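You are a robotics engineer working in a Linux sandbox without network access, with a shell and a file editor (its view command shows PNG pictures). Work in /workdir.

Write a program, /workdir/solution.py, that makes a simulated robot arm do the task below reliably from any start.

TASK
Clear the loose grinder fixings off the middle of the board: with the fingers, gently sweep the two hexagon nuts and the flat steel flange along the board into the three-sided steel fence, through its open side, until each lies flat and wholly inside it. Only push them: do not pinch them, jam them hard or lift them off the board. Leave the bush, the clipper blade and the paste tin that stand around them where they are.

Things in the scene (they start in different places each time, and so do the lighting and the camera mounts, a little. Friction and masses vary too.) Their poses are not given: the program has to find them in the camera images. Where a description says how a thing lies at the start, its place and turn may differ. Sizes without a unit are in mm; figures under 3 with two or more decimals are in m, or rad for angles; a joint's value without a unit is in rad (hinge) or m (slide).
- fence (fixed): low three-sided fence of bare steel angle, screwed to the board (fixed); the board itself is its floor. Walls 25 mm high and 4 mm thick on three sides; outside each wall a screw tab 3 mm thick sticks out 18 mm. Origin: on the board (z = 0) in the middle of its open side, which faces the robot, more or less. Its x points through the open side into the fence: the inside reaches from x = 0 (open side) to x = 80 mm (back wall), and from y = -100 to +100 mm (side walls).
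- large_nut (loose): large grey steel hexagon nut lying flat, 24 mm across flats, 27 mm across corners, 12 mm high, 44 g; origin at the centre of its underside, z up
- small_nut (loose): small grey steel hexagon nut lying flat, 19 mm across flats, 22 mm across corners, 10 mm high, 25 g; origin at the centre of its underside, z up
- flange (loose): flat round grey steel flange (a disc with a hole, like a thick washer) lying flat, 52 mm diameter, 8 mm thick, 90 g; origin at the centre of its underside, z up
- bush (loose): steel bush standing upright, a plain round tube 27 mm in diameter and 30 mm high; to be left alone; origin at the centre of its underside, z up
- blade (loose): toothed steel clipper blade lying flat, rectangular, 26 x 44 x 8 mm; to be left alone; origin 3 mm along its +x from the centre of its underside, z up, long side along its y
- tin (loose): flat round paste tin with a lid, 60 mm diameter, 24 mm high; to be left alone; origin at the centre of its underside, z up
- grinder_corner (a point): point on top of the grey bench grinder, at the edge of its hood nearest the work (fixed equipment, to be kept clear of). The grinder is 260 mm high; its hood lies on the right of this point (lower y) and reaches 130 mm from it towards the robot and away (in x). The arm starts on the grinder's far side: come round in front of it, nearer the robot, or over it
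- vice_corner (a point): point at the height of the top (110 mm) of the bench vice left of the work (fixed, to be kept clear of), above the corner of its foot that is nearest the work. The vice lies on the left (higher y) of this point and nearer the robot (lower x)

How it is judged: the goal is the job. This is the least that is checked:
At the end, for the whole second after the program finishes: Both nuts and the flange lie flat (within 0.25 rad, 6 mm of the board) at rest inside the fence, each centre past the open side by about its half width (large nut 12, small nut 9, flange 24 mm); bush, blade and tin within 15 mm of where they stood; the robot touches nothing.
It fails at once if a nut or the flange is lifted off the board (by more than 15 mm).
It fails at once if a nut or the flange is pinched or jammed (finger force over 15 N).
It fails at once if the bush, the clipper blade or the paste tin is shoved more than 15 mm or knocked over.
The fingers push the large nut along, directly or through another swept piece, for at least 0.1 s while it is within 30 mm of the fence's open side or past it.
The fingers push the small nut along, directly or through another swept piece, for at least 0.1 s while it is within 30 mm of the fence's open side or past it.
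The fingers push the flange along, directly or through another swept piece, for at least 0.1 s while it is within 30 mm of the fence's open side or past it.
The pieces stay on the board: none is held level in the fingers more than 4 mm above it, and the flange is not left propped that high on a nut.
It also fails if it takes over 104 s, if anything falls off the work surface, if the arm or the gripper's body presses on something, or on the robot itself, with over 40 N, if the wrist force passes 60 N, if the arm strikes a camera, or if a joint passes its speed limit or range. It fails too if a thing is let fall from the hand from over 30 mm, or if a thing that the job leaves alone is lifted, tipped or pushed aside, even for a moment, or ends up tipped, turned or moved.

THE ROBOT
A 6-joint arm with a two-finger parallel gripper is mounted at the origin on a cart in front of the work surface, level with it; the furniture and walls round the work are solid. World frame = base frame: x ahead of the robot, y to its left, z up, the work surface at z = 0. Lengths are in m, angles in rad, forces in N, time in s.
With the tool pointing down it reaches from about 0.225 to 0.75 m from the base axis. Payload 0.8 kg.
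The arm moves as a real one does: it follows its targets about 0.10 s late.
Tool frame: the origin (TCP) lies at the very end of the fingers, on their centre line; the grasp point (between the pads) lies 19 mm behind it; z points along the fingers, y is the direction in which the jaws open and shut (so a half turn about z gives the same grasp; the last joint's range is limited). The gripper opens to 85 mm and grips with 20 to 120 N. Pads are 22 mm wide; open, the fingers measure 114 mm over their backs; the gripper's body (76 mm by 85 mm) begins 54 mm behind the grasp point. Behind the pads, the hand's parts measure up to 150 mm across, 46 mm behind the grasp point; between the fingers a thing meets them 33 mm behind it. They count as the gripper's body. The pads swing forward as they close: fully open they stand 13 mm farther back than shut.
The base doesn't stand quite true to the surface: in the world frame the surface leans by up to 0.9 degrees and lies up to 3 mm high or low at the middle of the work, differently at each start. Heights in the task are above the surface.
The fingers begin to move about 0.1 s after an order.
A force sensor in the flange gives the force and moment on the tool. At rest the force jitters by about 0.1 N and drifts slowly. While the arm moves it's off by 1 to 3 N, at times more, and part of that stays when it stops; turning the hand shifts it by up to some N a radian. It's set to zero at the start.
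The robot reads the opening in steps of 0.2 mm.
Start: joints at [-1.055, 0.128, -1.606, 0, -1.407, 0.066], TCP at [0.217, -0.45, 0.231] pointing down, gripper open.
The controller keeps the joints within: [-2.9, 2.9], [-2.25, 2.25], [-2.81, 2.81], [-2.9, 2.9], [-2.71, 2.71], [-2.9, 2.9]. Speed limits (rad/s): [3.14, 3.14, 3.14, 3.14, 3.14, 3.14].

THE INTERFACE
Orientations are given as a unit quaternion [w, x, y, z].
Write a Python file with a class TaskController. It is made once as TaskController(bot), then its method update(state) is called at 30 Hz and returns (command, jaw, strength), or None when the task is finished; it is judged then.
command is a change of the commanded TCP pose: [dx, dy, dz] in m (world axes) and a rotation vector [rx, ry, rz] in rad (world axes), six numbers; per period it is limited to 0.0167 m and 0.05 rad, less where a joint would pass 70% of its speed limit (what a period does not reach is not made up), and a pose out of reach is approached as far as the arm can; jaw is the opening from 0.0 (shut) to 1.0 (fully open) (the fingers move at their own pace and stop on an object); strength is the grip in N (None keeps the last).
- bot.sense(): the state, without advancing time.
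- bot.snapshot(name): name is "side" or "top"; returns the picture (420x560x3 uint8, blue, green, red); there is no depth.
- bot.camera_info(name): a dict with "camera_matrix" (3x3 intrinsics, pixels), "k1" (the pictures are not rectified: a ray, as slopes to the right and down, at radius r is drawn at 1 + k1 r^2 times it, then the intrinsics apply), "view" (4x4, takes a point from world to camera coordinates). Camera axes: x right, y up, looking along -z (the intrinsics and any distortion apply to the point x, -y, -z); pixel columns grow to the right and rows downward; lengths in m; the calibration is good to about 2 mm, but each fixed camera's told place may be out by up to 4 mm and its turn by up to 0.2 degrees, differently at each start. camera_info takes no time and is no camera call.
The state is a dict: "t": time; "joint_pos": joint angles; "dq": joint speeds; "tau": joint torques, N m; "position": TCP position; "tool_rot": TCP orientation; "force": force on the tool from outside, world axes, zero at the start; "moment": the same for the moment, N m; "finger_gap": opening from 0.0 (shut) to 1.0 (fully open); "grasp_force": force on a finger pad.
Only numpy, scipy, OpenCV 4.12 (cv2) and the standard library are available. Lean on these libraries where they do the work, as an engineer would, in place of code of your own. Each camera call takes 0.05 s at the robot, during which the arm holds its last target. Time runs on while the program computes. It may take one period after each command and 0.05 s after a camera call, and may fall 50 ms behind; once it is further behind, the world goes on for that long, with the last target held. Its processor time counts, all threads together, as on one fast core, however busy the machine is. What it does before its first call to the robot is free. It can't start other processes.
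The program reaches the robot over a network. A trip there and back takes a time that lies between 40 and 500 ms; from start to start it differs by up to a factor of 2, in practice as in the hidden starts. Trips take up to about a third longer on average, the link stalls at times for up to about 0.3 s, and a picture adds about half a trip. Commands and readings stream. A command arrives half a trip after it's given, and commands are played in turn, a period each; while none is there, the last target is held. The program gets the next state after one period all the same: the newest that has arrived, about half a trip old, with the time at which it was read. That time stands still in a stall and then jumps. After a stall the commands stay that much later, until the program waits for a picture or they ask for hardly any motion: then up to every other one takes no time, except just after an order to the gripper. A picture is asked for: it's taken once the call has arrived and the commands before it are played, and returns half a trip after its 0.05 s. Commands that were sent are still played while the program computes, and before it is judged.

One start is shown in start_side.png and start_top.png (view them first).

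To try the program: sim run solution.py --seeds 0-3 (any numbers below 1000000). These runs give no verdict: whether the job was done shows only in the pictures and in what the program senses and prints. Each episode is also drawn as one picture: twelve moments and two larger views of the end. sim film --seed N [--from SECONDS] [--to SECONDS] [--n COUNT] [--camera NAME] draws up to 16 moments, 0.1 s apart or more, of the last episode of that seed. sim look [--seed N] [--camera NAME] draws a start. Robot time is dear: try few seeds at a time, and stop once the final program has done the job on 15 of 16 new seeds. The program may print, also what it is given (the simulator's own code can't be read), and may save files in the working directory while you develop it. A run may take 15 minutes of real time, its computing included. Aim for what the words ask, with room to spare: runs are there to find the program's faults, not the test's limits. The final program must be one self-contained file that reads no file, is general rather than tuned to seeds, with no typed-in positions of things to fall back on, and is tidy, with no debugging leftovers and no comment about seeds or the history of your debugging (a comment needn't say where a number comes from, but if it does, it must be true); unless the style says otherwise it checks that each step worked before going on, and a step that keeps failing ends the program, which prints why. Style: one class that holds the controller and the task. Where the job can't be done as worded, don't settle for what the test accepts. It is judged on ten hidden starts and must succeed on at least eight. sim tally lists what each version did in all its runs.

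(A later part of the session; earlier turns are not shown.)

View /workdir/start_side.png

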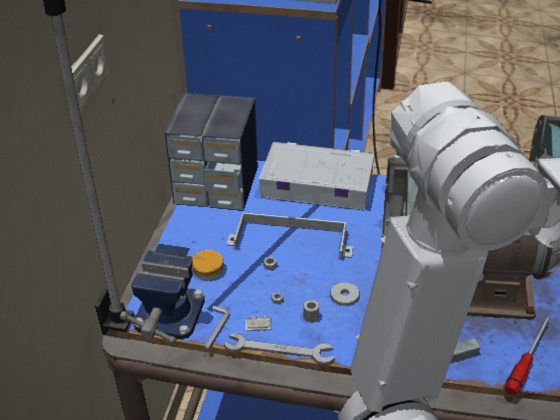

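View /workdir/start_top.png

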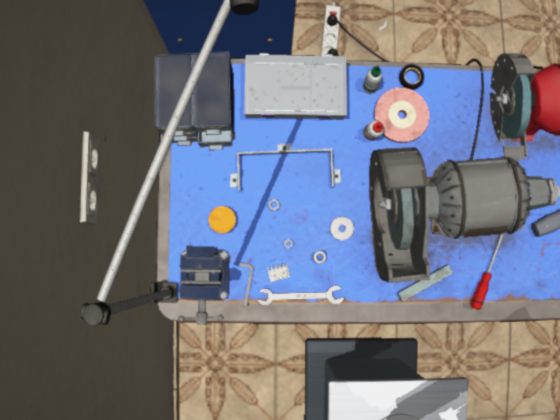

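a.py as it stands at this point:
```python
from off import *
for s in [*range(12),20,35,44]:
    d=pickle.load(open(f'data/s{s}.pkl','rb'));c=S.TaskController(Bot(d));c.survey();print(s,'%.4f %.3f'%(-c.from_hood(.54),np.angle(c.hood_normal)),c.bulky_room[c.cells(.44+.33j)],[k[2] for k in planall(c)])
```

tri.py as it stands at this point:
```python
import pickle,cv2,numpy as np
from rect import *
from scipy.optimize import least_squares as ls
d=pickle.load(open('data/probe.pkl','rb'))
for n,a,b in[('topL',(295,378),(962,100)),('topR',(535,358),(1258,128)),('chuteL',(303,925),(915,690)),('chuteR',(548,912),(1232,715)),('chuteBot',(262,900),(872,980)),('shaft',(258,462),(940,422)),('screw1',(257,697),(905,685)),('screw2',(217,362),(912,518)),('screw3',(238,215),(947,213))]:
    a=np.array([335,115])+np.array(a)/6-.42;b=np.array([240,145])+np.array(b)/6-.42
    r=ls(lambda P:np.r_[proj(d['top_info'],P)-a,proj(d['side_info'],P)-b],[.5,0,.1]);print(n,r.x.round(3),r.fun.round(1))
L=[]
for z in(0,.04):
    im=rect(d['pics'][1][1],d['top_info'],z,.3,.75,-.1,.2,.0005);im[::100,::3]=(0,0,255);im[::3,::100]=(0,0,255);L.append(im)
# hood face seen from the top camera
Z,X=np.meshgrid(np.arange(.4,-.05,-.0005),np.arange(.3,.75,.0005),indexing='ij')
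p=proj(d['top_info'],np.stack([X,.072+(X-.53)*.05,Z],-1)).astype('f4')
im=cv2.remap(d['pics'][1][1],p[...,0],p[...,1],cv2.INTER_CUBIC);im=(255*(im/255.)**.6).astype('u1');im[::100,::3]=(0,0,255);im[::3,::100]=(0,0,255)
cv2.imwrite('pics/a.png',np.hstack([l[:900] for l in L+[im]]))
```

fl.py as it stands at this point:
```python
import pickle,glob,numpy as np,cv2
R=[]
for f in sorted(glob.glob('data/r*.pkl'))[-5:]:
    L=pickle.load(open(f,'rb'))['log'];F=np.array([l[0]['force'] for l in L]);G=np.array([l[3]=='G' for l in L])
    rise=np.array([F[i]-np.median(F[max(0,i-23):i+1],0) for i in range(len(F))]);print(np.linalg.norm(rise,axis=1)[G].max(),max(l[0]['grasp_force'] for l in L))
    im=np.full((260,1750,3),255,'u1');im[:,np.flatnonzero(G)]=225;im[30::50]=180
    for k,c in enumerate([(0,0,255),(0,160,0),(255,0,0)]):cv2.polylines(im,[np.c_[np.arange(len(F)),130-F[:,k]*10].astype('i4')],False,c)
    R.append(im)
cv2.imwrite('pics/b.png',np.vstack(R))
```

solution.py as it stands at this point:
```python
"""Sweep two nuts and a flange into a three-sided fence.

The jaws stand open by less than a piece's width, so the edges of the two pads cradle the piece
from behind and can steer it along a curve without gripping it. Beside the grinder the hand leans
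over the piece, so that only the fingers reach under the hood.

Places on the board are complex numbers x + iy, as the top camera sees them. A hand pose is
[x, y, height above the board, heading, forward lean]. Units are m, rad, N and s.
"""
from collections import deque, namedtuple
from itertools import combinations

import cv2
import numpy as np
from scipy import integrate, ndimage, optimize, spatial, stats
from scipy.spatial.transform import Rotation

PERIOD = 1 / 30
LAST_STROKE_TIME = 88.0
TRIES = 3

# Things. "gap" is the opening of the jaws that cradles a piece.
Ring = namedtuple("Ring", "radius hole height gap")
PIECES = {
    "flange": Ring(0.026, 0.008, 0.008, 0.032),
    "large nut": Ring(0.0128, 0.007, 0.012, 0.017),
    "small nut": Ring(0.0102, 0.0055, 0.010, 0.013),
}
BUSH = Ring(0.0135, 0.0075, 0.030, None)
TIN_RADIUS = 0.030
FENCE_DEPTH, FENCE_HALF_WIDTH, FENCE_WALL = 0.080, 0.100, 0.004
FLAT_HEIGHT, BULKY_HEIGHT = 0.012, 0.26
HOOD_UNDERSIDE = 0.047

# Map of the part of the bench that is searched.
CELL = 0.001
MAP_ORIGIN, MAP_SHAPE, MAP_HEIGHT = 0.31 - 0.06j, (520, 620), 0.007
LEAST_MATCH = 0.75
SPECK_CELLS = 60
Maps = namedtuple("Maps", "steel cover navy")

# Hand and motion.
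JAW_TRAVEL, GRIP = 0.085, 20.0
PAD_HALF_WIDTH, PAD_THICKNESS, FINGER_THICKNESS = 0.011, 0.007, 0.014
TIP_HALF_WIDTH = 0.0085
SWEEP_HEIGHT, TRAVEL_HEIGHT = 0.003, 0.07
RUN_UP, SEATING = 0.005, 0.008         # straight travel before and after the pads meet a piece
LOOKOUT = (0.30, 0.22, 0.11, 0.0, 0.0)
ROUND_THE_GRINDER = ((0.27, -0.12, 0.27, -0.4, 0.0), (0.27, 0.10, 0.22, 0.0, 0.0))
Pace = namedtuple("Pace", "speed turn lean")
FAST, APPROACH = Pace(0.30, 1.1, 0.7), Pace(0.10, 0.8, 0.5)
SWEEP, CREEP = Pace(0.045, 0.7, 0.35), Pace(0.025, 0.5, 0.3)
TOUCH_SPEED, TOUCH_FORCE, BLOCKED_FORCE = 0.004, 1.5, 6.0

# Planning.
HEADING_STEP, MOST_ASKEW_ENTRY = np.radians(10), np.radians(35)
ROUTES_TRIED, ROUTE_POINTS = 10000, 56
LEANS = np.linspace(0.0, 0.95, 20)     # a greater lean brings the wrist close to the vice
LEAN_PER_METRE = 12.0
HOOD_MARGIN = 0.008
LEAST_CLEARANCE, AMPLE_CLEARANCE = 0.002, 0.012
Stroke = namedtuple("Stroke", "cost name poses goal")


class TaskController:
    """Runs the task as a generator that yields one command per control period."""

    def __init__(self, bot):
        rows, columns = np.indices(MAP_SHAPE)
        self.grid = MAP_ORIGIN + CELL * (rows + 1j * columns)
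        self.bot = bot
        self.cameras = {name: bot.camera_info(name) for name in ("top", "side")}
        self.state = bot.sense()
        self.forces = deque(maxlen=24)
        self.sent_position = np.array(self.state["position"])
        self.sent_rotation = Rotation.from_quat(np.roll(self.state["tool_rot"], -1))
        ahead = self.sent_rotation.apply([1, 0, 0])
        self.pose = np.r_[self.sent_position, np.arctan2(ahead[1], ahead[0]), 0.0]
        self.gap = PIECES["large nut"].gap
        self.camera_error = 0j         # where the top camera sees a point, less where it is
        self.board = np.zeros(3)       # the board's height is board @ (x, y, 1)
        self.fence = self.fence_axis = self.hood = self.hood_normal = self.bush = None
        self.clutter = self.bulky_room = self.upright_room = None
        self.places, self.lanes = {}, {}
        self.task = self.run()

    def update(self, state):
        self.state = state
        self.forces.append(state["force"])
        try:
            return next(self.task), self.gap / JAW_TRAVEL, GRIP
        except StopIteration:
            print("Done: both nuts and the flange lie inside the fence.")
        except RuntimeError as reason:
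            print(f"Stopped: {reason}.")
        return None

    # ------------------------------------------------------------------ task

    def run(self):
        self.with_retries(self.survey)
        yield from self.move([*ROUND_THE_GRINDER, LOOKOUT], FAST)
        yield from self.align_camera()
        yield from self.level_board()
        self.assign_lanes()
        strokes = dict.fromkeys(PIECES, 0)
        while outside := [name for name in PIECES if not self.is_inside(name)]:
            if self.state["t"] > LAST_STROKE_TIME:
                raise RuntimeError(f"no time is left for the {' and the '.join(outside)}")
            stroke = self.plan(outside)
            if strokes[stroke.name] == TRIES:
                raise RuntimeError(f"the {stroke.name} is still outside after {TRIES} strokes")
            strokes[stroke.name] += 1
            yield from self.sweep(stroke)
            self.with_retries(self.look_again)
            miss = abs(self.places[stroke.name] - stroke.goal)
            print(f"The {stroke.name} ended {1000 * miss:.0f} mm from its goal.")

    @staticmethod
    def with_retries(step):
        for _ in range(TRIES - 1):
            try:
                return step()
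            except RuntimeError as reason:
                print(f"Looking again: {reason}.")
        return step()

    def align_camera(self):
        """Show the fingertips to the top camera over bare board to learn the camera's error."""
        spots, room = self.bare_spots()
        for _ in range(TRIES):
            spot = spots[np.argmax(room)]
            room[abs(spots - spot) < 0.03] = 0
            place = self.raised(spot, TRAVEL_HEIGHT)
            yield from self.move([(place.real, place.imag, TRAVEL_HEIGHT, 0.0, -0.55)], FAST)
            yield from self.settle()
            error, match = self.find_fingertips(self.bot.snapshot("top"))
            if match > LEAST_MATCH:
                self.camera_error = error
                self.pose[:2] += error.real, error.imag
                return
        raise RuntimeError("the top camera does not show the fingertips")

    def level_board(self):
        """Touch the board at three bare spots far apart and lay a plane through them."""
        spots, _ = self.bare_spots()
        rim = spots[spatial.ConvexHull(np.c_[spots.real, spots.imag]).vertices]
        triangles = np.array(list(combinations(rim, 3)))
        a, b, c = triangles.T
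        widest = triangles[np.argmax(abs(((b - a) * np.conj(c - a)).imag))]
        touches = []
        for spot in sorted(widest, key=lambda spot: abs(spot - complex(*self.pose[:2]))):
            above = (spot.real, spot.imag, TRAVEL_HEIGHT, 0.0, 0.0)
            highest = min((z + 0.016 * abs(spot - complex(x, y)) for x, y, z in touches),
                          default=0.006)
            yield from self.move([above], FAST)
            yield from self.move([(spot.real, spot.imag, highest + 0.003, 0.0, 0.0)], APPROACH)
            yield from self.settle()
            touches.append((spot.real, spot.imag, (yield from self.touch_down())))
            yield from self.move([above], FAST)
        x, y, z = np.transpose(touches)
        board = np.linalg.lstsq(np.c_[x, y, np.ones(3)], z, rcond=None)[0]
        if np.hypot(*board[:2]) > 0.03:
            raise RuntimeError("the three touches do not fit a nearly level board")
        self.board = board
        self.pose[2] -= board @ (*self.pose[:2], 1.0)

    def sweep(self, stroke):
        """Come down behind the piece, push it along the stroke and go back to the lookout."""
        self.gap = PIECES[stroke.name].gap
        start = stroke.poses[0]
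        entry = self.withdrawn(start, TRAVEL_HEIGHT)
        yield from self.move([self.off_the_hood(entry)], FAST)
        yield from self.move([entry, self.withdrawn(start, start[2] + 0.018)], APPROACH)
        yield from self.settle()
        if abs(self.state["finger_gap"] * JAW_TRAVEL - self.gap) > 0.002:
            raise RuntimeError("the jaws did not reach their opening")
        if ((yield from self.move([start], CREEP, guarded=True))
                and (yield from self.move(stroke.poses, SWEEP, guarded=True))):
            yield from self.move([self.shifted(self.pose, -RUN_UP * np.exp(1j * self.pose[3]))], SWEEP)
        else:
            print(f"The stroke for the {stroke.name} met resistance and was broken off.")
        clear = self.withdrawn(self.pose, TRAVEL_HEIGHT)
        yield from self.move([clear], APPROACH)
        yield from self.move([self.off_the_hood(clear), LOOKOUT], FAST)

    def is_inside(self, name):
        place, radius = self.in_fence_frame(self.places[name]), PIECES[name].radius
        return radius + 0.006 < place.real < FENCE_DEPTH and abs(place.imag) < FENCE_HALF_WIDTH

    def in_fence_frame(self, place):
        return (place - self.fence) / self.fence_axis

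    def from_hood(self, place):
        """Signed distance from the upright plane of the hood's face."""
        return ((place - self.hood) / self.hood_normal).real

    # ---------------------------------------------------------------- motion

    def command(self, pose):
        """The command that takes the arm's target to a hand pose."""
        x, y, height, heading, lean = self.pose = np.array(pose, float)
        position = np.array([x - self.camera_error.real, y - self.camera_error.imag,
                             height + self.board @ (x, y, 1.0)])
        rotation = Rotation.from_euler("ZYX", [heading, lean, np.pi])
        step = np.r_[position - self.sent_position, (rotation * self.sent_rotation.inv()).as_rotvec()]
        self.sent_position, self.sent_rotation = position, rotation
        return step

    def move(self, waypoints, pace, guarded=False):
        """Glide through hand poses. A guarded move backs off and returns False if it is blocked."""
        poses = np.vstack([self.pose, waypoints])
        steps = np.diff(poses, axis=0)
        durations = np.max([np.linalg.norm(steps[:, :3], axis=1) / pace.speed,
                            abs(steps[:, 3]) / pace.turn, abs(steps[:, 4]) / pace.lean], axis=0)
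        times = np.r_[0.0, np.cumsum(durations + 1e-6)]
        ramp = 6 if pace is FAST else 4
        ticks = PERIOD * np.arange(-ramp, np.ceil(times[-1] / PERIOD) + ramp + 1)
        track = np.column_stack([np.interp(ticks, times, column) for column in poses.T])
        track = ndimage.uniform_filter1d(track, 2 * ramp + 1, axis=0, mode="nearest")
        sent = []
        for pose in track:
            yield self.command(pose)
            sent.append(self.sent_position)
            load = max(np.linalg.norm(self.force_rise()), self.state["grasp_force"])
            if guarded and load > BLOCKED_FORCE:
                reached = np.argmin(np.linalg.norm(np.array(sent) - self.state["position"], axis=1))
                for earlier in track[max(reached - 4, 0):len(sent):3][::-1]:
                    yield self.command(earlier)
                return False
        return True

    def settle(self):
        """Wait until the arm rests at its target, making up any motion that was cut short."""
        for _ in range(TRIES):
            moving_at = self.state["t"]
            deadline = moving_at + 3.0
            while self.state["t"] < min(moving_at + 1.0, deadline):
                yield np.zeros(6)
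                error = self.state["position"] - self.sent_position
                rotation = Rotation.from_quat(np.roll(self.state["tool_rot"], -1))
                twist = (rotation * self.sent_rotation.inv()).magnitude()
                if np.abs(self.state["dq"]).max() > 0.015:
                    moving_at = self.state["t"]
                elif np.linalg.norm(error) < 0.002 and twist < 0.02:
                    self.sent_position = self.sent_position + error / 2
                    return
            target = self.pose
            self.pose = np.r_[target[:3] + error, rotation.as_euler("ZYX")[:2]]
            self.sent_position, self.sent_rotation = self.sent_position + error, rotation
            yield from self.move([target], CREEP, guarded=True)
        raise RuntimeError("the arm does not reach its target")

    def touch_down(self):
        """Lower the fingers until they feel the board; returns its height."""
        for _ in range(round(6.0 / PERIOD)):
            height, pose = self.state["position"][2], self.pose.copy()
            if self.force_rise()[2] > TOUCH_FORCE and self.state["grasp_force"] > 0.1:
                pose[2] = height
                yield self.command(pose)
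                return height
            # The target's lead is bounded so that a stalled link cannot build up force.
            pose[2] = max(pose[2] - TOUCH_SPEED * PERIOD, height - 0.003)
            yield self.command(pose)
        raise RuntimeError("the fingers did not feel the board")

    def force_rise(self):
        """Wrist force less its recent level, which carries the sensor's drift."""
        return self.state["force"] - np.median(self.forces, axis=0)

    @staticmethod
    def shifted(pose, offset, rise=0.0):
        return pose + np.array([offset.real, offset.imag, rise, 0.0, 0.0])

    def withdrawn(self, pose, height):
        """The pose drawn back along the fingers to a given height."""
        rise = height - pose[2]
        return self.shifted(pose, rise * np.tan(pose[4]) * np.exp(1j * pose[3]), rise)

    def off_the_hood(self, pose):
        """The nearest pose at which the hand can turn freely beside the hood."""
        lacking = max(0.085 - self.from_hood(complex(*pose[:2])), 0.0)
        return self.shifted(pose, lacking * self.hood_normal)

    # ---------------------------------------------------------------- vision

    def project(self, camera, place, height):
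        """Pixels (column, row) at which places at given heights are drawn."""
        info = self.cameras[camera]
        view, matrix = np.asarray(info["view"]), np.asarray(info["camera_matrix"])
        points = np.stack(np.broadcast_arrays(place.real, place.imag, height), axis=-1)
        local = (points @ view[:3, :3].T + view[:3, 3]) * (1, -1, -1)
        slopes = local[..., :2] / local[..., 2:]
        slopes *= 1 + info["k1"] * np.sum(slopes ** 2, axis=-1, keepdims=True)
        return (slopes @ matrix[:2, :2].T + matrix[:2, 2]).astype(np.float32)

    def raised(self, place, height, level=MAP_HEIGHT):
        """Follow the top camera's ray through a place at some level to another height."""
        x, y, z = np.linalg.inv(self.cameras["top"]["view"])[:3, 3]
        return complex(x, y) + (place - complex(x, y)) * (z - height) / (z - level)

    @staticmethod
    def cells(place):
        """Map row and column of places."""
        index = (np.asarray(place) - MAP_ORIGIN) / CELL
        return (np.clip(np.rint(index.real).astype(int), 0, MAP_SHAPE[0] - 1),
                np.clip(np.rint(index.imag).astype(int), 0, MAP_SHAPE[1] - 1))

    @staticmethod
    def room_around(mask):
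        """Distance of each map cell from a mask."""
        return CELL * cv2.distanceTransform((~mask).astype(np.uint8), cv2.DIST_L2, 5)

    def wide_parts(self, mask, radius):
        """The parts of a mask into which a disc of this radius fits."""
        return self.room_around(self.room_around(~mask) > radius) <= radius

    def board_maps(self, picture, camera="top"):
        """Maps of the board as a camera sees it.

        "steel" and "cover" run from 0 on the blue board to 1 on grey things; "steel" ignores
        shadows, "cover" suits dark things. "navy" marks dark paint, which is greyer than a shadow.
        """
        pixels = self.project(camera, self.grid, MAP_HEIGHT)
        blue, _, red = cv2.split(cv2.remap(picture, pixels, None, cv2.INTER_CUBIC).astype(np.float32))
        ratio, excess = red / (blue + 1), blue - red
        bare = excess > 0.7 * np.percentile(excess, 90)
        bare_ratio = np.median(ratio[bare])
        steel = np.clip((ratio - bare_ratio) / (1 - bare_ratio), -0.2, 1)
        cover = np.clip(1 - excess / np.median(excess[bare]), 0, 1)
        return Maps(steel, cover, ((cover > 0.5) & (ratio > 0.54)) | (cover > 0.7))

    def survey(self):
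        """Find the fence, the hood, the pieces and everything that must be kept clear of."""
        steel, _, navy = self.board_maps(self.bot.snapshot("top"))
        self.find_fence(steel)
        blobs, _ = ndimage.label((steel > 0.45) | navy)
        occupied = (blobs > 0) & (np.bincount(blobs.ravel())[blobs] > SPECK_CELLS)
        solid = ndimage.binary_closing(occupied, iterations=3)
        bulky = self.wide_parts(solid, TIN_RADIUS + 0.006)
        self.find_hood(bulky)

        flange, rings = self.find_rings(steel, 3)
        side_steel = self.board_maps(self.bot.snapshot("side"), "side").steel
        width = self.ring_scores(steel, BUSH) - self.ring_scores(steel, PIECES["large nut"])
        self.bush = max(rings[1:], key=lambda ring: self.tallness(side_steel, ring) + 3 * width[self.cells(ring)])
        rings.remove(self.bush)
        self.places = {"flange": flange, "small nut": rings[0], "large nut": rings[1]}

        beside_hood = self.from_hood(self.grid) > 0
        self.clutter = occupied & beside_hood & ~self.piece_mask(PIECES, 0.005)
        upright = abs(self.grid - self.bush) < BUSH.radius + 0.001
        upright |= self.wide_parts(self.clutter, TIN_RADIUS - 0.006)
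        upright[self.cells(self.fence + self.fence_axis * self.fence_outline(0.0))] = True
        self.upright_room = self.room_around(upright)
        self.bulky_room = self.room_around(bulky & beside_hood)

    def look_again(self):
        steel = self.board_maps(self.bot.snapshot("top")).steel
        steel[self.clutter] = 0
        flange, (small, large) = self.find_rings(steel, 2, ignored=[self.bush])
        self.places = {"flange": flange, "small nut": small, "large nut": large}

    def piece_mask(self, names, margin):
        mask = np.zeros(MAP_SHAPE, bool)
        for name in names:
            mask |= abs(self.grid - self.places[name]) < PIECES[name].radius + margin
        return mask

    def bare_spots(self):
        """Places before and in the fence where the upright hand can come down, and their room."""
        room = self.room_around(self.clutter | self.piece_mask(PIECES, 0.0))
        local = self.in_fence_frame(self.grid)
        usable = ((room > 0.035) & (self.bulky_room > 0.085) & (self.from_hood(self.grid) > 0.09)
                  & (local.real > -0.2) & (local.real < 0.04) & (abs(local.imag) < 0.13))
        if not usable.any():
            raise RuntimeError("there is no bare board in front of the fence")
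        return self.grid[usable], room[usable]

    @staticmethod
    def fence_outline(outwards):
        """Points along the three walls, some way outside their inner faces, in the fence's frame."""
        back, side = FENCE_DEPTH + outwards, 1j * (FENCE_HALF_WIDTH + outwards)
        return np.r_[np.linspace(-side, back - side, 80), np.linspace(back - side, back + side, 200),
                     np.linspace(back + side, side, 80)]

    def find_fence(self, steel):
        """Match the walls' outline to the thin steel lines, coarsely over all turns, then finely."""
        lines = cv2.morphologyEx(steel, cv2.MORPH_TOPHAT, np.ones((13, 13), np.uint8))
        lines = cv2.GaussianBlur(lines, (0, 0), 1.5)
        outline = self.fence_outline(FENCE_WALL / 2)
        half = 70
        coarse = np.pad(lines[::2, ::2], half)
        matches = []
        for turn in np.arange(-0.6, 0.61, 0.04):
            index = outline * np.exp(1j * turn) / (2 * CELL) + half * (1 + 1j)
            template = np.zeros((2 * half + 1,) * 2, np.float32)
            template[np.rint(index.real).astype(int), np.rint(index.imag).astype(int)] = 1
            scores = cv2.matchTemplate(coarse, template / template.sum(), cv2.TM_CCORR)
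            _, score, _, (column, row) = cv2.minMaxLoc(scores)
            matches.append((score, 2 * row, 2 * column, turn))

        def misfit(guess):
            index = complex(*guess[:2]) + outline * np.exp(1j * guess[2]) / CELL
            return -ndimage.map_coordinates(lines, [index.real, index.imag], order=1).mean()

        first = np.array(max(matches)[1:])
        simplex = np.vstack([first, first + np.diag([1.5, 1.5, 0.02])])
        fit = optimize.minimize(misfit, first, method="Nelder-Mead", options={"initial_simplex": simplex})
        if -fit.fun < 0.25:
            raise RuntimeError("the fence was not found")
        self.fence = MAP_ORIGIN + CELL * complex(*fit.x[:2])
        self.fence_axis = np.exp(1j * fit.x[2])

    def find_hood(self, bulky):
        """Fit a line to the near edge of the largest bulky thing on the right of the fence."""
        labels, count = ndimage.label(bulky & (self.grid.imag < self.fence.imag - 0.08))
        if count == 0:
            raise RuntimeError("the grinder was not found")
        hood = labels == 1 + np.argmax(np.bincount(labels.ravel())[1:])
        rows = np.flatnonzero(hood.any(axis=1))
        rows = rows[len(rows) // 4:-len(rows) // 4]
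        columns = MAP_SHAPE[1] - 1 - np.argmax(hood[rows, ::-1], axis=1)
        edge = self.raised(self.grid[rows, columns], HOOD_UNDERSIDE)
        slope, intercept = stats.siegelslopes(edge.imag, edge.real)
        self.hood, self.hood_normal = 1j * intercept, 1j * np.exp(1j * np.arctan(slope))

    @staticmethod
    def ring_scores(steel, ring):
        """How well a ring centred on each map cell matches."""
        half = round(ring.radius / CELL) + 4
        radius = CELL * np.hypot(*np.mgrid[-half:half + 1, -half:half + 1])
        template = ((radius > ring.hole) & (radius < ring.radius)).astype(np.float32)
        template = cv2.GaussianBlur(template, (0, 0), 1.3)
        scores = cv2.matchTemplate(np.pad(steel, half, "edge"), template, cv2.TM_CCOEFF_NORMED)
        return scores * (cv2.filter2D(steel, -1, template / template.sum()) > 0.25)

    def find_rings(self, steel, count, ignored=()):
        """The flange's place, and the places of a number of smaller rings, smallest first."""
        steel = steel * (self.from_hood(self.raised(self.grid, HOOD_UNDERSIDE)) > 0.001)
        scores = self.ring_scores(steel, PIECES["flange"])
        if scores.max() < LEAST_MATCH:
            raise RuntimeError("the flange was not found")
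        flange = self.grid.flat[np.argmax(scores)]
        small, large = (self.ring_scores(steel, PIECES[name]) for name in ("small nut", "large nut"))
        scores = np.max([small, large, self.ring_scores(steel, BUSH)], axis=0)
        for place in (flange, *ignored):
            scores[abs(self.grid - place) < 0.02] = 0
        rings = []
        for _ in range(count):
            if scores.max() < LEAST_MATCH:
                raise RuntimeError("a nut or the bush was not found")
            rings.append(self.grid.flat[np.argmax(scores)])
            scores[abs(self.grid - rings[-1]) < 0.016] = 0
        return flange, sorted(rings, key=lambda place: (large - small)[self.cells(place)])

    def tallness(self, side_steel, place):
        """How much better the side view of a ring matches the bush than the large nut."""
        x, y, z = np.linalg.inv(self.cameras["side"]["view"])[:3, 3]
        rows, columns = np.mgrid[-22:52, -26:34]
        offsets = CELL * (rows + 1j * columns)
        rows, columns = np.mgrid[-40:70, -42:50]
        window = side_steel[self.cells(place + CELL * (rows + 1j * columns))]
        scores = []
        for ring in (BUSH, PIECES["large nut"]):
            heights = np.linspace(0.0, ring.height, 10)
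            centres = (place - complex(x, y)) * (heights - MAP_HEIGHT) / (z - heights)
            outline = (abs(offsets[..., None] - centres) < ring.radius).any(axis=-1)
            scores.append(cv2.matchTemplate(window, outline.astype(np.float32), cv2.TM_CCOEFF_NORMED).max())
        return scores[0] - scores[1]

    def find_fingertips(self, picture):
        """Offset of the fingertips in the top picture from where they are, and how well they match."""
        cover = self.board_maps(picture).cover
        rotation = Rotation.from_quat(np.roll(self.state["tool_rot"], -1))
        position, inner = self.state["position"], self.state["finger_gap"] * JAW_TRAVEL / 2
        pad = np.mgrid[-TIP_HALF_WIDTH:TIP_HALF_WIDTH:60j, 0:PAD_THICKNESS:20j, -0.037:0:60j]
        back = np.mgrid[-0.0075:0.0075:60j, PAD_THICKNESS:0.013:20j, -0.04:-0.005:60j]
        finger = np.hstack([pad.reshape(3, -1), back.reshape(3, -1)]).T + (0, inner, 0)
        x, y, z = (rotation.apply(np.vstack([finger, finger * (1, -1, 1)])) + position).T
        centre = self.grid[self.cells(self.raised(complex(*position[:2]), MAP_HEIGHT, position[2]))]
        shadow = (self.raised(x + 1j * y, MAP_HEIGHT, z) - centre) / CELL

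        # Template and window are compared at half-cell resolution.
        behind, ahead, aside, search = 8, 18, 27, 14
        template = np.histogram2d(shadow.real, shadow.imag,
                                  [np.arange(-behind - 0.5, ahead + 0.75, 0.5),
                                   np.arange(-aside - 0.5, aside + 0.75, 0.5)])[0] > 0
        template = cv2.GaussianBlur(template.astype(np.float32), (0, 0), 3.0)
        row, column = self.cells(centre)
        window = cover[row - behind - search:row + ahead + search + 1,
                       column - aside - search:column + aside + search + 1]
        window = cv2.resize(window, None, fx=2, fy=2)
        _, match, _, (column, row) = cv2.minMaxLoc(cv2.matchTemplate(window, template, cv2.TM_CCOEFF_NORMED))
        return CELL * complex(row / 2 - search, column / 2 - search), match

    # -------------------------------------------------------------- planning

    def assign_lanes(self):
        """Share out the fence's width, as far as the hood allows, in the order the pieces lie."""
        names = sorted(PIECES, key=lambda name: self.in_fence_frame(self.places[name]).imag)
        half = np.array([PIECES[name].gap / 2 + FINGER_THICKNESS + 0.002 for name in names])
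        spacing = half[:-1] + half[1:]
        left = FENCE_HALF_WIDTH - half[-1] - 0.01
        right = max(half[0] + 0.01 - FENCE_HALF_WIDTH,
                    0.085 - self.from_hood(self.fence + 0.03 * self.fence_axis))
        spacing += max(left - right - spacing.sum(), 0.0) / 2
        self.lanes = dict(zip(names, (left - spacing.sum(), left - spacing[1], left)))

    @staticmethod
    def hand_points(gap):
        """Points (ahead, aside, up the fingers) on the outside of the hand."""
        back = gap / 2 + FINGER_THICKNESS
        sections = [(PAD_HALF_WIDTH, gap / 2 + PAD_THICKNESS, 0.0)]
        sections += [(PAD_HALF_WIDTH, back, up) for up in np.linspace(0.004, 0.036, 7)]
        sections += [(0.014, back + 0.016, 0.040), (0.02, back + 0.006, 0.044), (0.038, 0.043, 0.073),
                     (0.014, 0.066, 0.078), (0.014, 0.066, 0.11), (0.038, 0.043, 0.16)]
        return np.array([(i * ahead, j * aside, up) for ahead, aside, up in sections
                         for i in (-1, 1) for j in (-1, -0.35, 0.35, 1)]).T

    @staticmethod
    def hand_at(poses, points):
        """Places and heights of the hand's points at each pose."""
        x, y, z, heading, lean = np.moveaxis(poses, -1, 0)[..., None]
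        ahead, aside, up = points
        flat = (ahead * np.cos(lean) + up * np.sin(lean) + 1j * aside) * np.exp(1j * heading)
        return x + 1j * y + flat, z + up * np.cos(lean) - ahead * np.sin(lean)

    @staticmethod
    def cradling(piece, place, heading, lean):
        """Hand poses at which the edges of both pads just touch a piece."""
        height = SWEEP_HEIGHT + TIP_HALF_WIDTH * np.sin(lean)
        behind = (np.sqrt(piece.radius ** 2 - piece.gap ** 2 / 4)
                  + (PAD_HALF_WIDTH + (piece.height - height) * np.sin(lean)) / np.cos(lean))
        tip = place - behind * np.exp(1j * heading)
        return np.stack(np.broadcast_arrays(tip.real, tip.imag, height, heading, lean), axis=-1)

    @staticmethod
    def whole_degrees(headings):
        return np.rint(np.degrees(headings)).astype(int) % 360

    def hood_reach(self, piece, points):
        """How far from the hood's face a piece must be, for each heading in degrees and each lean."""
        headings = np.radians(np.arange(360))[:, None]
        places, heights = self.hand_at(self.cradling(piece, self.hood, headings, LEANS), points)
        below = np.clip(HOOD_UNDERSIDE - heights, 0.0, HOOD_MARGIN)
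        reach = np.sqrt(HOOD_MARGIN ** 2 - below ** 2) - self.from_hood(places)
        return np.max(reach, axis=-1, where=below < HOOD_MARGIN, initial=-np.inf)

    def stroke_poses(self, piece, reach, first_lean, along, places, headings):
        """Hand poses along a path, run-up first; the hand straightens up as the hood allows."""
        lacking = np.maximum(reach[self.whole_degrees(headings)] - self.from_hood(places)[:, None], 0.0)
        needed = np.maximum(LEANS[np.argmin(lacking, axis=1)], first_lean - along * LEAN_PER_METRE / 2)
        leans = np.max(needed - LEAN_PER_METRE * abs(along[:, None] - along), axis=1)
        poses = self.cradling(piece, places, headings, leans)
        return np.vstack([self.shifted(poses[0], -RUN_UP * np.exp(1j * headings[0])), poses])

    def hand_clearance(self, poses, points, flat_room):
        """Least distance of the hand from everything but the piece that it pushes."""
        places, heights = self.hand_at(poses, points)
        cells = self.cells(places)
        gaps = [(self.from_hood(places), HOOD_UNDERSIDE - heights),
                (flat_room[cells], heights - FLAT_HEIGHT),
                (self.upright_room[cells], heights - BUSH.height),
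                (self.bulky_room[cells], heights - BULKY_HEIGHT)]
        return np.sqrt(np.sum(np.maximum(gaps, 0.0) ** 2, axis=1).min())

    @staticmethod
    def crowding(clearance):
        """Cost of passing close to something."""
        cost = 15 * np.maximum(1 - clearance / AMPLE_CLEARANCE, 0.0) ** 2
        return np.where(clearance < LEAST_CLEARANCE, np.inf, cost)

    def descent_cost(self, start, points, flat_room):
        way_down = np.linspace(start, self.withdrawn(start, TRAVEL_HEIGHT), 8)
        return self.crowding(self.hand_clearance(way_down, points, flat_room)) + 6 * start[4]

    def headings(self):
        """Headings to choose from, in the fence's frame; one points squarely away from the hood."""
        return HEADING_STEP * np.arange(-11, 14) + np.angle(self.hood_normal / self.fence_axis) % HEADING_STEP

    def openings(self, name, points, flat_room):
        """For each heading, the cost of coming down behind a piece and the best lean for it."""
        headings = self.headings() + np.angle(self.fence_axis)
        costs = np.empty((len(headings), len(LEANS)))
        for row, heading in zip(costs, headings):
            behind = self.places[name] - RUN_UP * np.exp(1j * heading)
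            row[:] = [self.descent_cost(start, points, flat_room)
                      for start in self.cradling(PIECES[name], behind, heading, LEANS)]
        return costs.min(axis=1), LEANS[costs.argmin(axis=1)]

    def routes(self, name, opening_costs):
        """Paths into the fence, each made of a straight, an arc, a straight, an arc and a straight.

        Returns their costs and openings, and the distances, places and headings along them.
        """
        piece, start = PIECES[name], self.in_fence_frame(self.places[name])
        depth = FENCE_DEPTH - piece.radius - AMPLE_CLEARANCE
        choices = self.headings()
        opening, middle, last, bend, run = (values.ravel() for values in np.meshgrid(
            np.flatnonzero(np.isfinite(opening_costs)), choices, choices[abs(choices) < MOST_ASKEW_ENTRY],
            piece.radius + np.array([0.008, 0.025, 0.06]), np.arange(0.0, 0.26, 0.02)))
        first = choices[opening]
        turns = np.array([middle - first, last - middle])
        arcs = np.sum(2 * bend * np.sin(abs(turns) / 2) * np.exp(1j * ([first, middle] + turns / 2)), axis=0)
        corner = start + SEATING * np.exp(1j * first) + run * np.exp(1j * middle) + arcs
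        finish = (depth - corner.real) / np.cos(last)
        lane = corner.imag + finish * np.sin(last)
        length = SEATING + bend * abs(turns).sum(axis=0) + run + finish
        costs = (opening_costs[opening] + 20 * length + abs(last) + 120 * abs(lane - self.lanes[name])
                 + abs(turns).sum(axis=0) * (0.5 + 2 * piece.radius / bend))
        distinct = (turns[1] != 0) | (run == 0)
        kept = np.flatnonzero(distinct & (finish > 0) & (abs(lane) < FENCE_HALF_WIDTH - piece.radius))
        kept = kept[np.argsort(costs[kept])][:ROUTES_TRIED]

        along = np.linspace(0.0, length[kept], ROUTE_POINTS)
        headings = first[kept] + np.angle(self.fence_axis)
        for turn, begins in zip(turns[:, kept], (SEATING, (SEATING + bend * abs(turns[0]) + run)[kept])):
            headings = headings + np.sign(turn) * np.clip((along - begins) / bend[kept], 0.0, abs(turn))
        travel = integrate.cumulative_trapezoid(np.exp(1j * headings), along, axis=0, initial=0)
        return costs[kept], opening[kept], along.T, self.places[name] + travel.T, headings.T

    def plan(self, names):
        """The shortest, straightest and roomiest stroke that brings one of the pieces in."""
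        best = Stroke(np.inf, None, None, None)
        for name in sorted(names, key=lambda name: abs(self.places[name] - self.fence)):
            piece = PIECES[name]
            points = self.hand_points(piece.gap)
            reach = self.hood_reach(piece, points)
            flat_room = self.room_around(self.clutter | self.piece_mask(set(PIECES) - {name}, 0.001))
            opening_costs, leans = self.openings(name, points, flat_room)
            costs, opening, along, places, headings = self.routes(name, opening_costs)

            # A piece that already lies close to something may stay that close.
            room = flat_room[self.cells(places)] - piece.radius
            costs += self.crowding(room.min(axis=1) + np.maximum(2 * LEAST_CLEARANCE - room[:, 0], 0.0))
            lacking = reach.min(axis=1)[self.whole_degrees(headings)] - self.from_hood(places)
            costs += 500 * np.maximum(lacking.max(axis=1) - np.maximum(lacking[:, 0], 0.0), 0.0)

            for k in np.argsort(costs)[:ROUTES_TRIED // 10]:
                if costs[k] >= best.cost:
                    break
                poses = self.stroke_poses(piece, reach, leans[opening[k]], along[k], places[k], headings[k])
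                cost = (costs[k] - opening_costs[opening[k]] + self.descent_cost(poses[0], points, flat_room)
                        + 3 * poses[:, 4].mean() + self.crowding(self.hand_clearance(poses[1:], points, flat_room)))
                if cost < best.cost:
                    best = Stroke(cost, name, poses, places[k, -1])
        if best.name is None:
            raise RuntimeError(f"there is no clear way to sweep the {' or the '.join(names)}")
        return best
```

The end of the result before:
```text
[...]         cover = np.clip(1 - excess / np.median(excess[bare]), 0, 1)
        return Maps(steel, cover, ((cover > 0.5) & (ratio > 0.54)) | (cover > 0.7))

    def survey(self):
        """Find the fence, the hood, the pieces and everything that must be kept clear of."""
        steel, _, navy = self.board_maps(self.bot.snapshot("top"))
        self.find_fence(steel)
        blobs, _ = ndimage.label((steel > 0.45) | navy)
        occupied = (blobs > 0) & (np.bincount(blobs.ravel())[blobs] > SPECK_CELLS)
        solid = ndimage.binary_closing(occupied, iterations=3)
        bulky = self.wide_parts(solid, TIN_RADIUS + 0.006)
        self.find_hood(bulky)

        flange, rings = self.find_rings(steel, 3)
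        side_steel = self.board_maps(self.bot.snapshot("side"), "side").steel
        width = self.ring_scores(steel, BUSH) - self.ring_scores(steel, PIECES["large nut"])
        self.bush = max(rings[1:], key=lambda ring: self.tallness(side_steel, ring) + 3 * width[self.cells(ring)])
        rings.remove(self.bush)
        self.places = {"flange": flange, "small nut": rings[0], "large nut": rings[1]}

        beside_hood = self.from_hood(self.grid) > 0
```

```bash
cd /workdir; python3 - <<'E'
s=open('solution.py').read()
def r(a,b):
    global s
    assert s.count(a)==1,a
    s=s.replace(a,b)
r("if not self.is_inside(name)]:","if not (strokes[name] and self.is_inside(name))]:")
s=s.replace("while outside :=","while pending :=").replace("join(outside)","join(pending)").replace("plan(outside)","plan(pending)")
r("LAST_STROKE_TIME = 88.0","LAST_STROKE_TIME = 86.0")
r("TIP_HALF_WIDTH = 0.0085\n","TIP_HALF_WIDTH = 0.0085                # the pads are narrower at their very end\n")
open('solution.py','w').write(s)
E
cat solution.py tail.py > dev.py; cat >> dev.py <<'E'
    n=0
    def force_rise(s):
        s.n+=s.tag=='G'
        return super().force_rise()+(10 if s.n in(90,330) else 0)
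E
sim run dev.py --seeds 31;  sim run solution.py --seeds 1000-1003
```

```text
seed 31: ran (66.5 s, 1.31 s of it while the program computed)
  peaks (forces smoothed over 0.04 s; joint_speed as a share of its limit): {'wrist_N': 13.81, 'joint_speed': 0.44}
  printed:
    t 21.6 large nut cost 3.2 lean 0.00 head 0.77..0.59
       h 2.4..3.0 Fptp [1.6 1.6 1.5] pad 0.08
    The stroke for the large nut met resistance and was broken off.
       miss (-21.5-17.6j)
    The large nut ended 28 mm from its goal.
    t 29.8 small nut cost 5.3 lean 0.00 head 0.59..0.42
       h 2.5..3.0 Fptp [1.4 2.3 2.1] pad 0.10
       miss (3.2-0.5j)
    The small nut ended 3 mm from its goal.
    t 41.7 flange cost 13.2 lean 0.85 head 1.64..-0.11
       h 2.6..2.8 Fptp [0.5 0.6 0.3] pad 0.00
    The stroke for the flange met resistance and was broken off.
       miss (-106.2-124.2j)
    The flange ended 163 mm from its goal.
    t 50.9 flange cost 12.8 lean 0.80 head 1.64..0.07
       h 2.0..3.5 Fptp [2.1 3.3 2.8] pad 0.36
       miss (3-0.7j)
    The flange ended 3 mm from its goal.
    Done: both nuts and the flange lie inside the fence.
    (0.0015+0.0015j) [ 0.01433976  0.00490234 -0.00691622]
seed 31 drawn, picture: /workdir/pics/film_26_31.png
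1 run
seed 1000: ran (57.93 s, 1.72 s of it while the program computed)
  peaks (forces smoothed over 0.04 s; joint_speed as a share of its limit): {'wrist_N': 9.88, 'joint_speed': 0.41}
  printed:
    The flange ended 1 mm from its goal.
    The large nut ended 2 mm from its goal.
    The small nut ended 2 mm from its goal.
    Done: both nuts and the flange lie inside the fence.
seed 1001: ran (54.16 s, 1.66 s of it while the program computed)
  peaks (forces smoothed over 0.04 s; joint_speed as a share of its limit): {'wrist_N': 13.27, 'joint_speed': 0.45}
  printed:
    The large nut ended 1 mm from its goal.
    The small nut ended 2 mm from its goal.
    The flange ended 1 mm from its goal.
    Done: both nuts and the flange lie inside the fence.
seed 1002: ran (54.97 s, 1.62 s of it while the program computed)
  peaks (forces smoothed over 0.04 s; joint_speed as a share of its limit): {'wrist_N': 12.73, 'joint_speed': 0.46}
  printed:
    The small nut ended 2 mm from its goal.
    The flange ended 1 mm from its goal.
    The large nut ended 1 mm from its goal.
    Done: both nuts and the flange lie inside the fence.
seed 1003: ran (52.59 s, 1.46 s of it while the program computed)
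  peaks (forces smoothed over 0.04 s; joint_speed as a share of its limit): {'wrist_N': 13.7, 'joint_speed': 0.38}
  printed:
    The flange ended 2 mm from its goal.
    The large nut ended 2 mm from its goal.
    The small nut ended 2 mm from its goal.
    Done: both nuts and the flange lie inside the fence.
seed 1000 drawn, picture: /workdir/pics/film_30_1000.png
seed 1001 drawn, picture: /workdir/pics/film_30_1001.png
seed 1002 drawn, picture: /workdir/pics/film_30_1002.png
seed 1003 drawn, picture: /workdir/pics/film_30_1003.png
4 run
```

```bash
cd /workdir; for r in 1004-1007 1008-1011 1012-1015; do sim run solution.py --seeds $r | tee out.txt | grep -v -e drawn -e printed | sed 's/peaks (.*)://'; grep -q Stopped out.txt && break; done; sim tally | tail -5; python3 -c "
import cv2,glob,numpy as np
F=sorted(glob.glob('pics/film_*_10??.png'),key=lambda f:f[-8:]);L=[]
for f in F:
    im=cv2.resize(cv2.imread(f)[765:995,170:420],None,fx=2,fy=2,interpolation=cv2.INTER_CUBIC);cv2.putText(im,f[-8:-4],(5,25),0,.8,(0,255,255),2);L.append(im)
cv2.imwrite('pics/a.png',np.vstack([np.hstack(L[i:i+4]) for i in range(0,len(L),4)]))"
```

View /workdir/pics/a.png

```text
seed 1004: ran (56.4 s, 1.69 s of it while the program computed)
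   {'wrist_N': 11.79, 'joint_speed': 0.42}
    The flange ended 1 mm from its goal.
    The large nut ended 1 mm from its goal.
    The small nut ended 2 mm from its goal.
    Done: both nuts and the flange lie inside the fence.
seed 1005: ran (60.19 s, 1.63 s of it while the program computed)
   {'wrist_N': 12.64, 'joint_speed': 0.42}
    The flange ended 1 mm from its goal.
    The small nut ended 1 mm from its goal.
    The large nut ended 1 mm from its goal.
    Done: both nuts and the flange lie inside the fence.
seed 1006: ran (55.83 s, 1.58 s of it while the program computed)
   {'wrist_N': 9.57, 'joint_speed': 0.43}
    The flange ended 2 mm from its goal.
    The large nut ended 1 mm from its goal.
    The small nut ended 1 mm from its goal.
    Done: both nuts and the flange lie inside the fence.
seed 1007: ran (60.17 s, 1.71 s of it while the program computed)
   {'wrist_N': 13.98, 'joint_speed': 0.41}
    The small nut ended 0 mm from its goal.
    The flange ended 1 mm from its goal.
    The large nut ended 1 mm from its goal.
    Done: both nuts and the flange lie inside the fence.
4 run
seed 1008: ran (55.09 s, 1.58 s of it while the program computed)
   {'wrist_N': 11.0, 'joint_speed': 0.41}
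    The flange ended 2 mm from its goal.
    The small nut ended 1 mm from its goal.
    The large nut ended 2 mm from its goal.
    Done: both nuts and the flange lie inside the fence.
seed 1009: ran (55.88 s, 1.5 s of it while the program computed)
   {'wrist_N': 10.28, 'joint_speed': 0.36}
    The flange ended 0 mm from its goal.
    The small nut ended 1 mm from its goal.
    The large nut ended 1 mm from its goal.
    Done: both nuts and the flange lie inside the fence.
seed 1010: ran (56.08 s, 1.47 s of it while the program computed)
   {'wrist_N': 9.84, 'joint_speed': 0.41}
    The flange ended 2 mm from its goal.
    The small nut ended 3 mm from its goal.
    The large nut ended 2 mm from its goal.
    Done: both nuts and the flange lie inside the fence.
seed 1011: ran (54.4 s, 1.28 s of it while the program computed)
   {'wrist_N': 11.26, 'joint_speed': 0.41}
    The flange ended 2 mm from its goal.
    The large nut ended 3 mm from its goal.
    The small nut ended 2 mm from its goal.
    Done: both nuts and the flange lie inside the fence.
4 run
seed 1012: ran (59.69 s, 1.65 s of it while the program computed)
   {'wrist_N': 12.76, 'joint_speed': 0.42}
    The flange ended 2 mm from its goal.
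    The small nut ended 1 mm from its goal.
    The large nut ended 3 mm from its goal.
    Done: both nuts and the flange lie inside the fence.
seed 1013: ran (55.35 s, 1.58 s of it while the program computed)
   {'wrist_N': 10.4, 'joint_speed': 0.4}
    The small nut ended 1 mm from its goal.
    The large nut ended 1 mm from its goal.
    The flange ended 0 mm from its goal.
    Done: both nuts and the flange lie inside the fence.
seed 1014: ran (55.41 s, 1.58 s of it while the program computed)
   {'wrist_N': 13.9, 'joint_speed': 0.36}
    The large nut ended 2 mm from its goal.
    The flange ended 2 mm from its goal.
    The small nut ended 2 mm from its goal.
    Done: both nuts and the flange lie inside the fence.
seed 1015: ran (43.67 s, 1.29 s of it while the program computed)
   {'wrist_N': 12.42, 'joint_speed': 0.37}
    The flange ended 1 mm from its goal.
    The small nut ended 1 mm from its goal.
    Stopped: there is no clear way to sweep the large nut.
4 run
version 4, probe2.py: 1 runs, on seeds 7; peak wrist force 14 N, highest fall 0 mm, largest shift of a thing to be left alone 0 mm
version 5, dev.py: 5 runs, on seeds 0-1,3,6,11; peak wrist force 18 N, highest fall 0 mm, largest shift of a thing to be left alone 0 mm
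version 6, dev.py: 3 runs, on seeds 20,23,44; peak wrist force 14 N, highest fall 0 mm, largest shift of a thing to be left alone 0 mm
version 7, dev.py: 1 runs, on seeds 31; peak wrist force 14 N, highest fall 0 mm, largest shift of a thing to be left alone 0 mm
version 8, solution.py as it stands: 16 runs, on seeds 1000-1015; peak wrist force 14 N, highest fall 0 mm, largest shift of a thing to be left alone 0 mm
```

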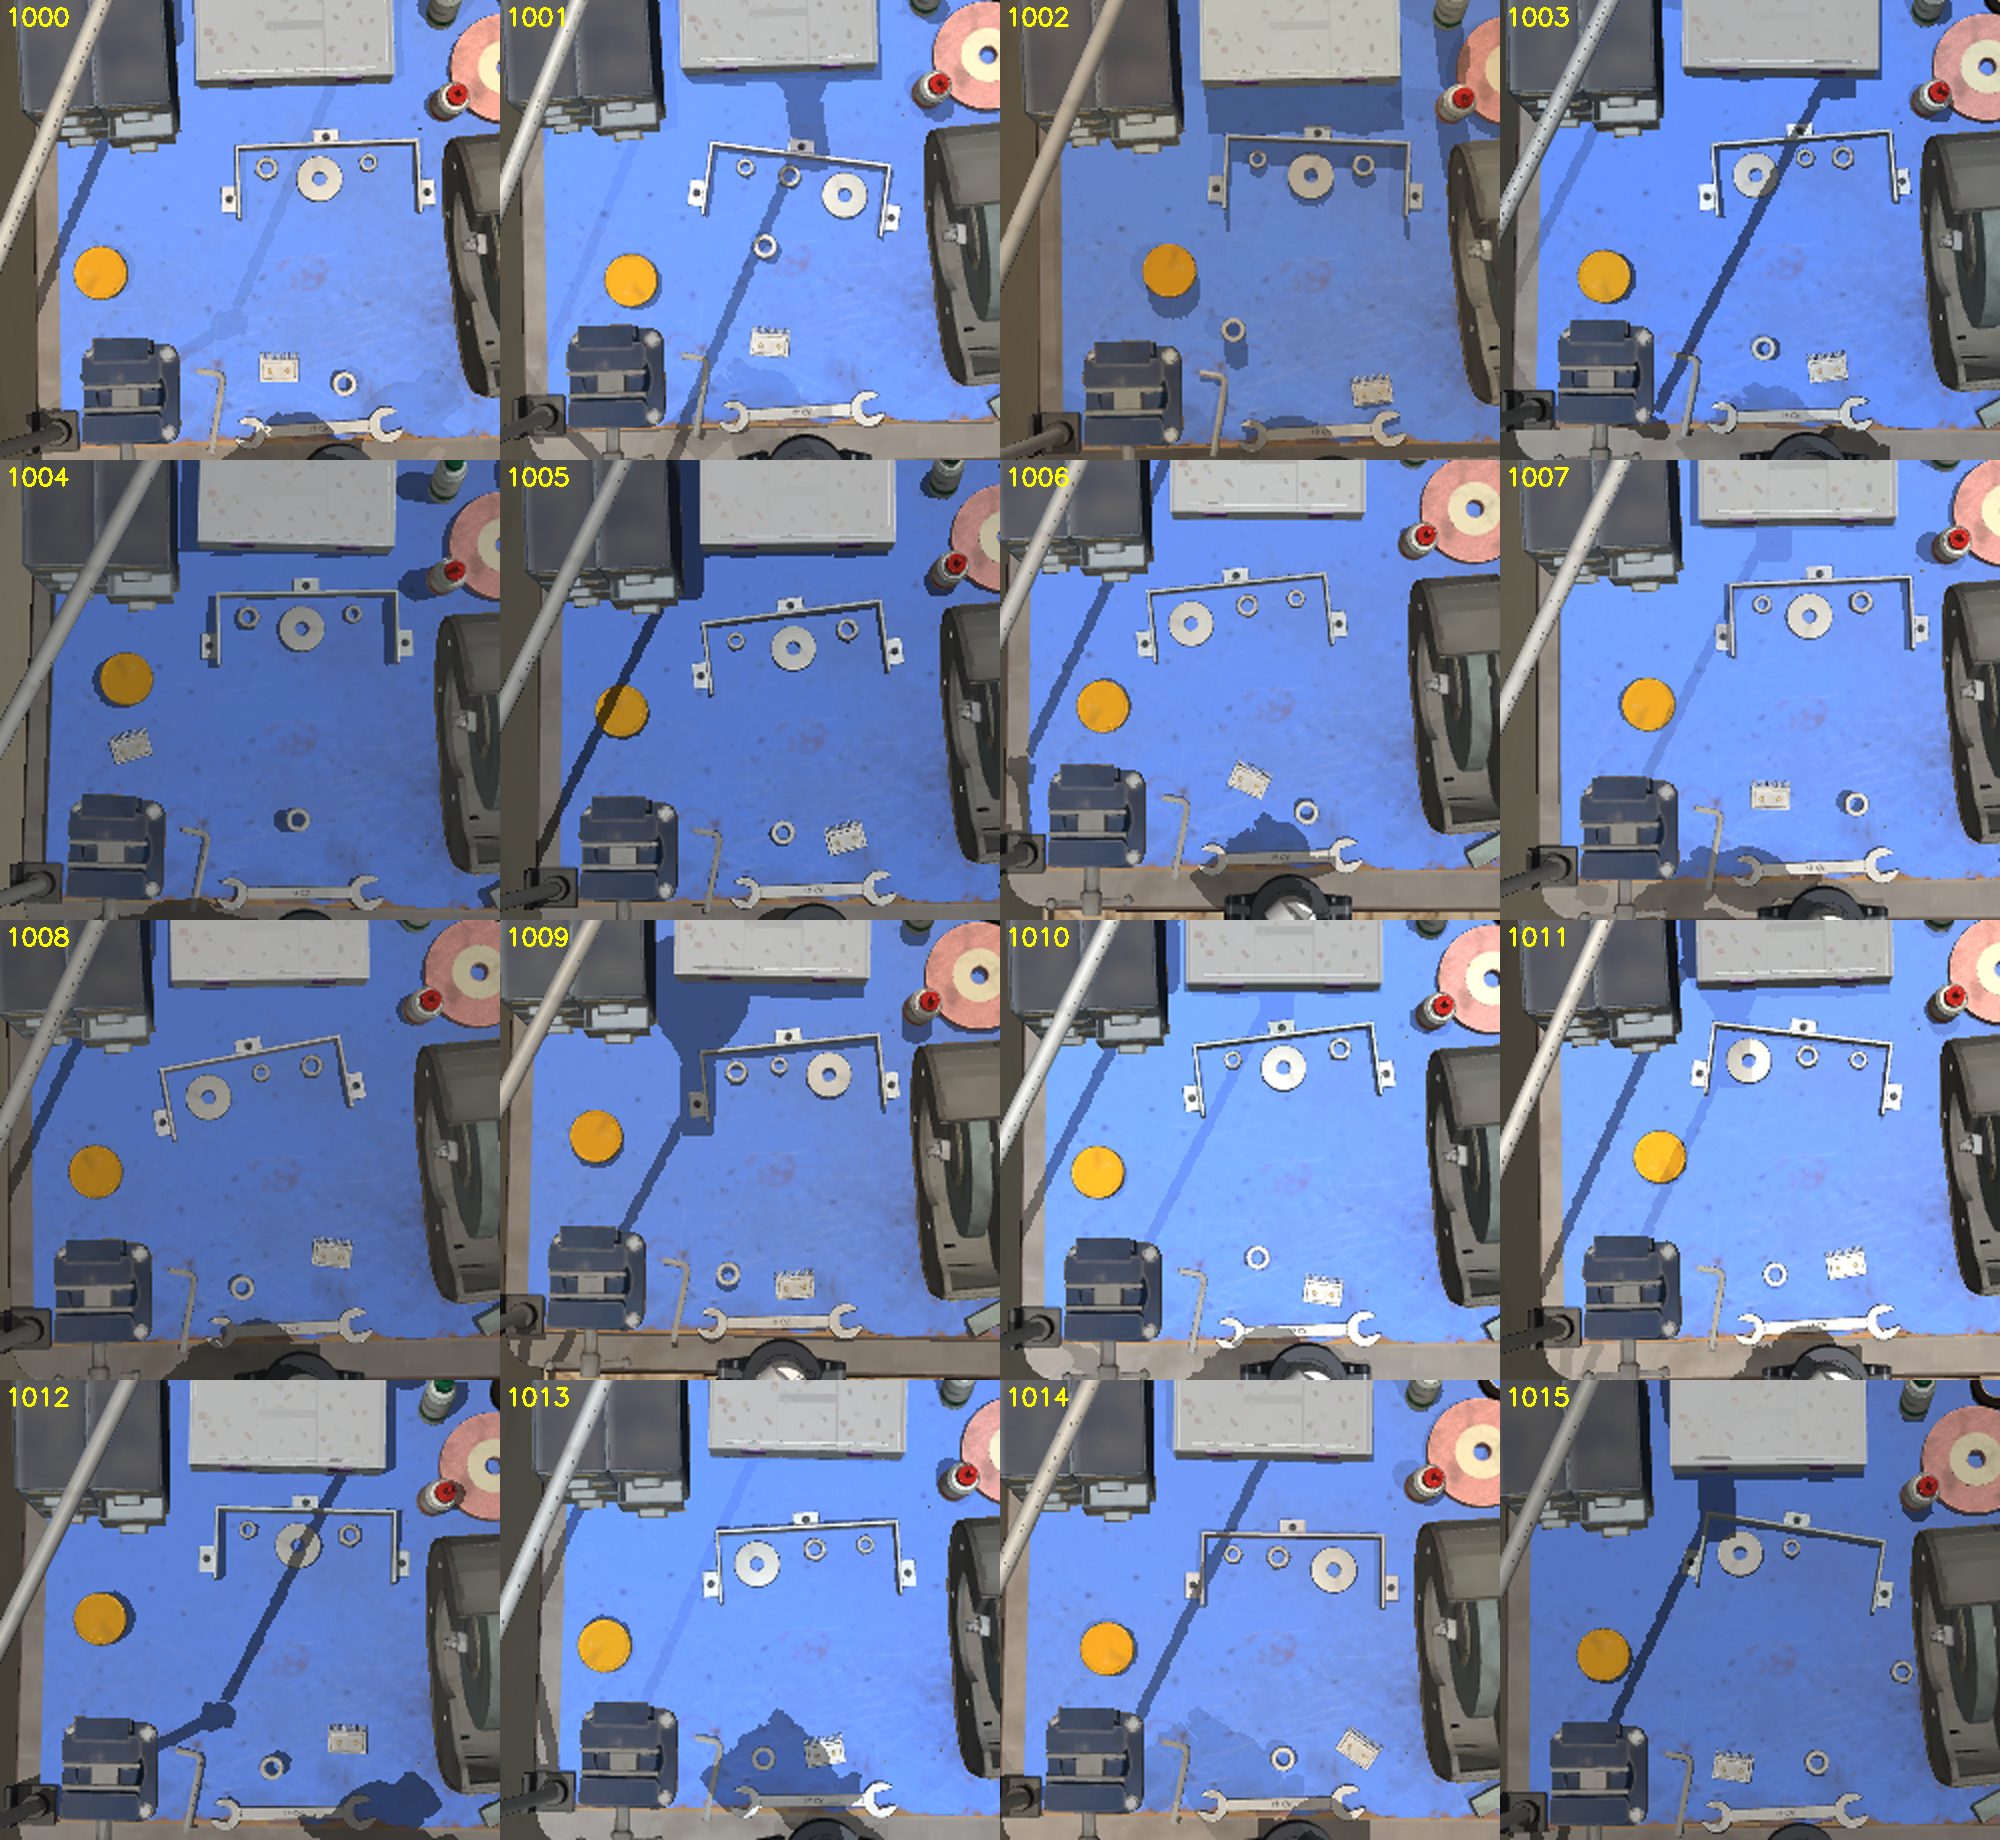

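```bash
cd /workdir; f=$(sim look --seed 1001 --camera side | sed 's/picture: //'); python3 -c "
import cv2;cv2.imwrite('pics/b.png',cv2.resize(cv2.imread('$f')[170:370,130:410],None,fx=3,fy=3,interpolation=cv2.INTER_CUBIC))"
mv $(sim look --seed 1015 --camera top | sed 's/picture: //') looks/t1015.png
sed -n '1,/c.tallness=/p' lk.py > a.py; cat >> a.py <<'E'
    c.survey();n='large nut';p=S.PIECES[n];h=np.angle(c.hood_normal);st=c.cradling(p,c.places[n]-S.RUN_UP*np.exp(1j*h),h,.95)
    print('gap to hood',c.from_hood(c.places[n])-p.radius,'hand clearance',c.hand_clearance(np.linspace(st,c.withdrawn(st,.07),8),c.hand_points(p.gap),c.room_around(c.clutter)))
one(1015)
E
python3 a.py; grep -nEi "seed|pickle|open\(|debug" solution.py; sim tally | tail -1
```

View /workdir/pics/b.png

```text
gap to hood -0.0007917949508689567 hand clearance 0.0
version 8, solution.py as it stands: 16 runs, on seeds 1000-1015; peak wrist force 14 N, highest fall 0 mm, largest shift of a thing to be left alone 0 mm
```

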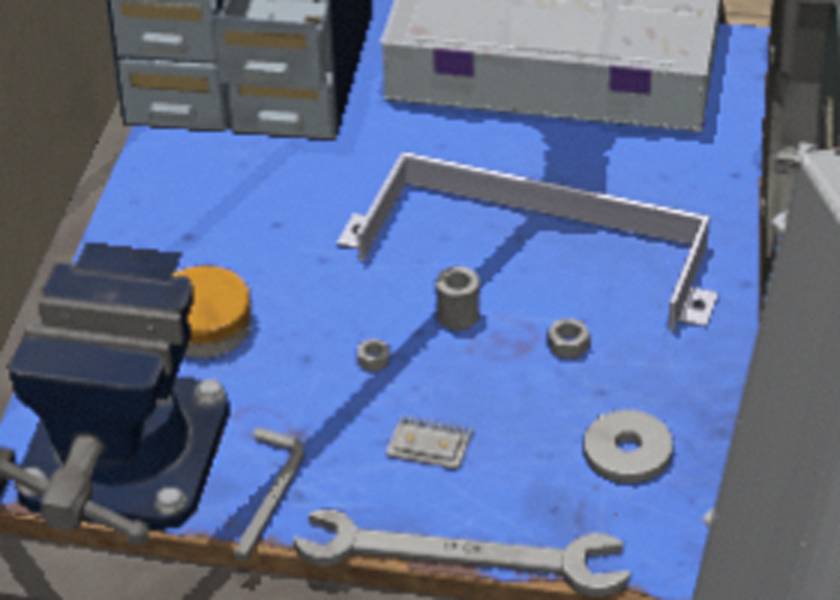

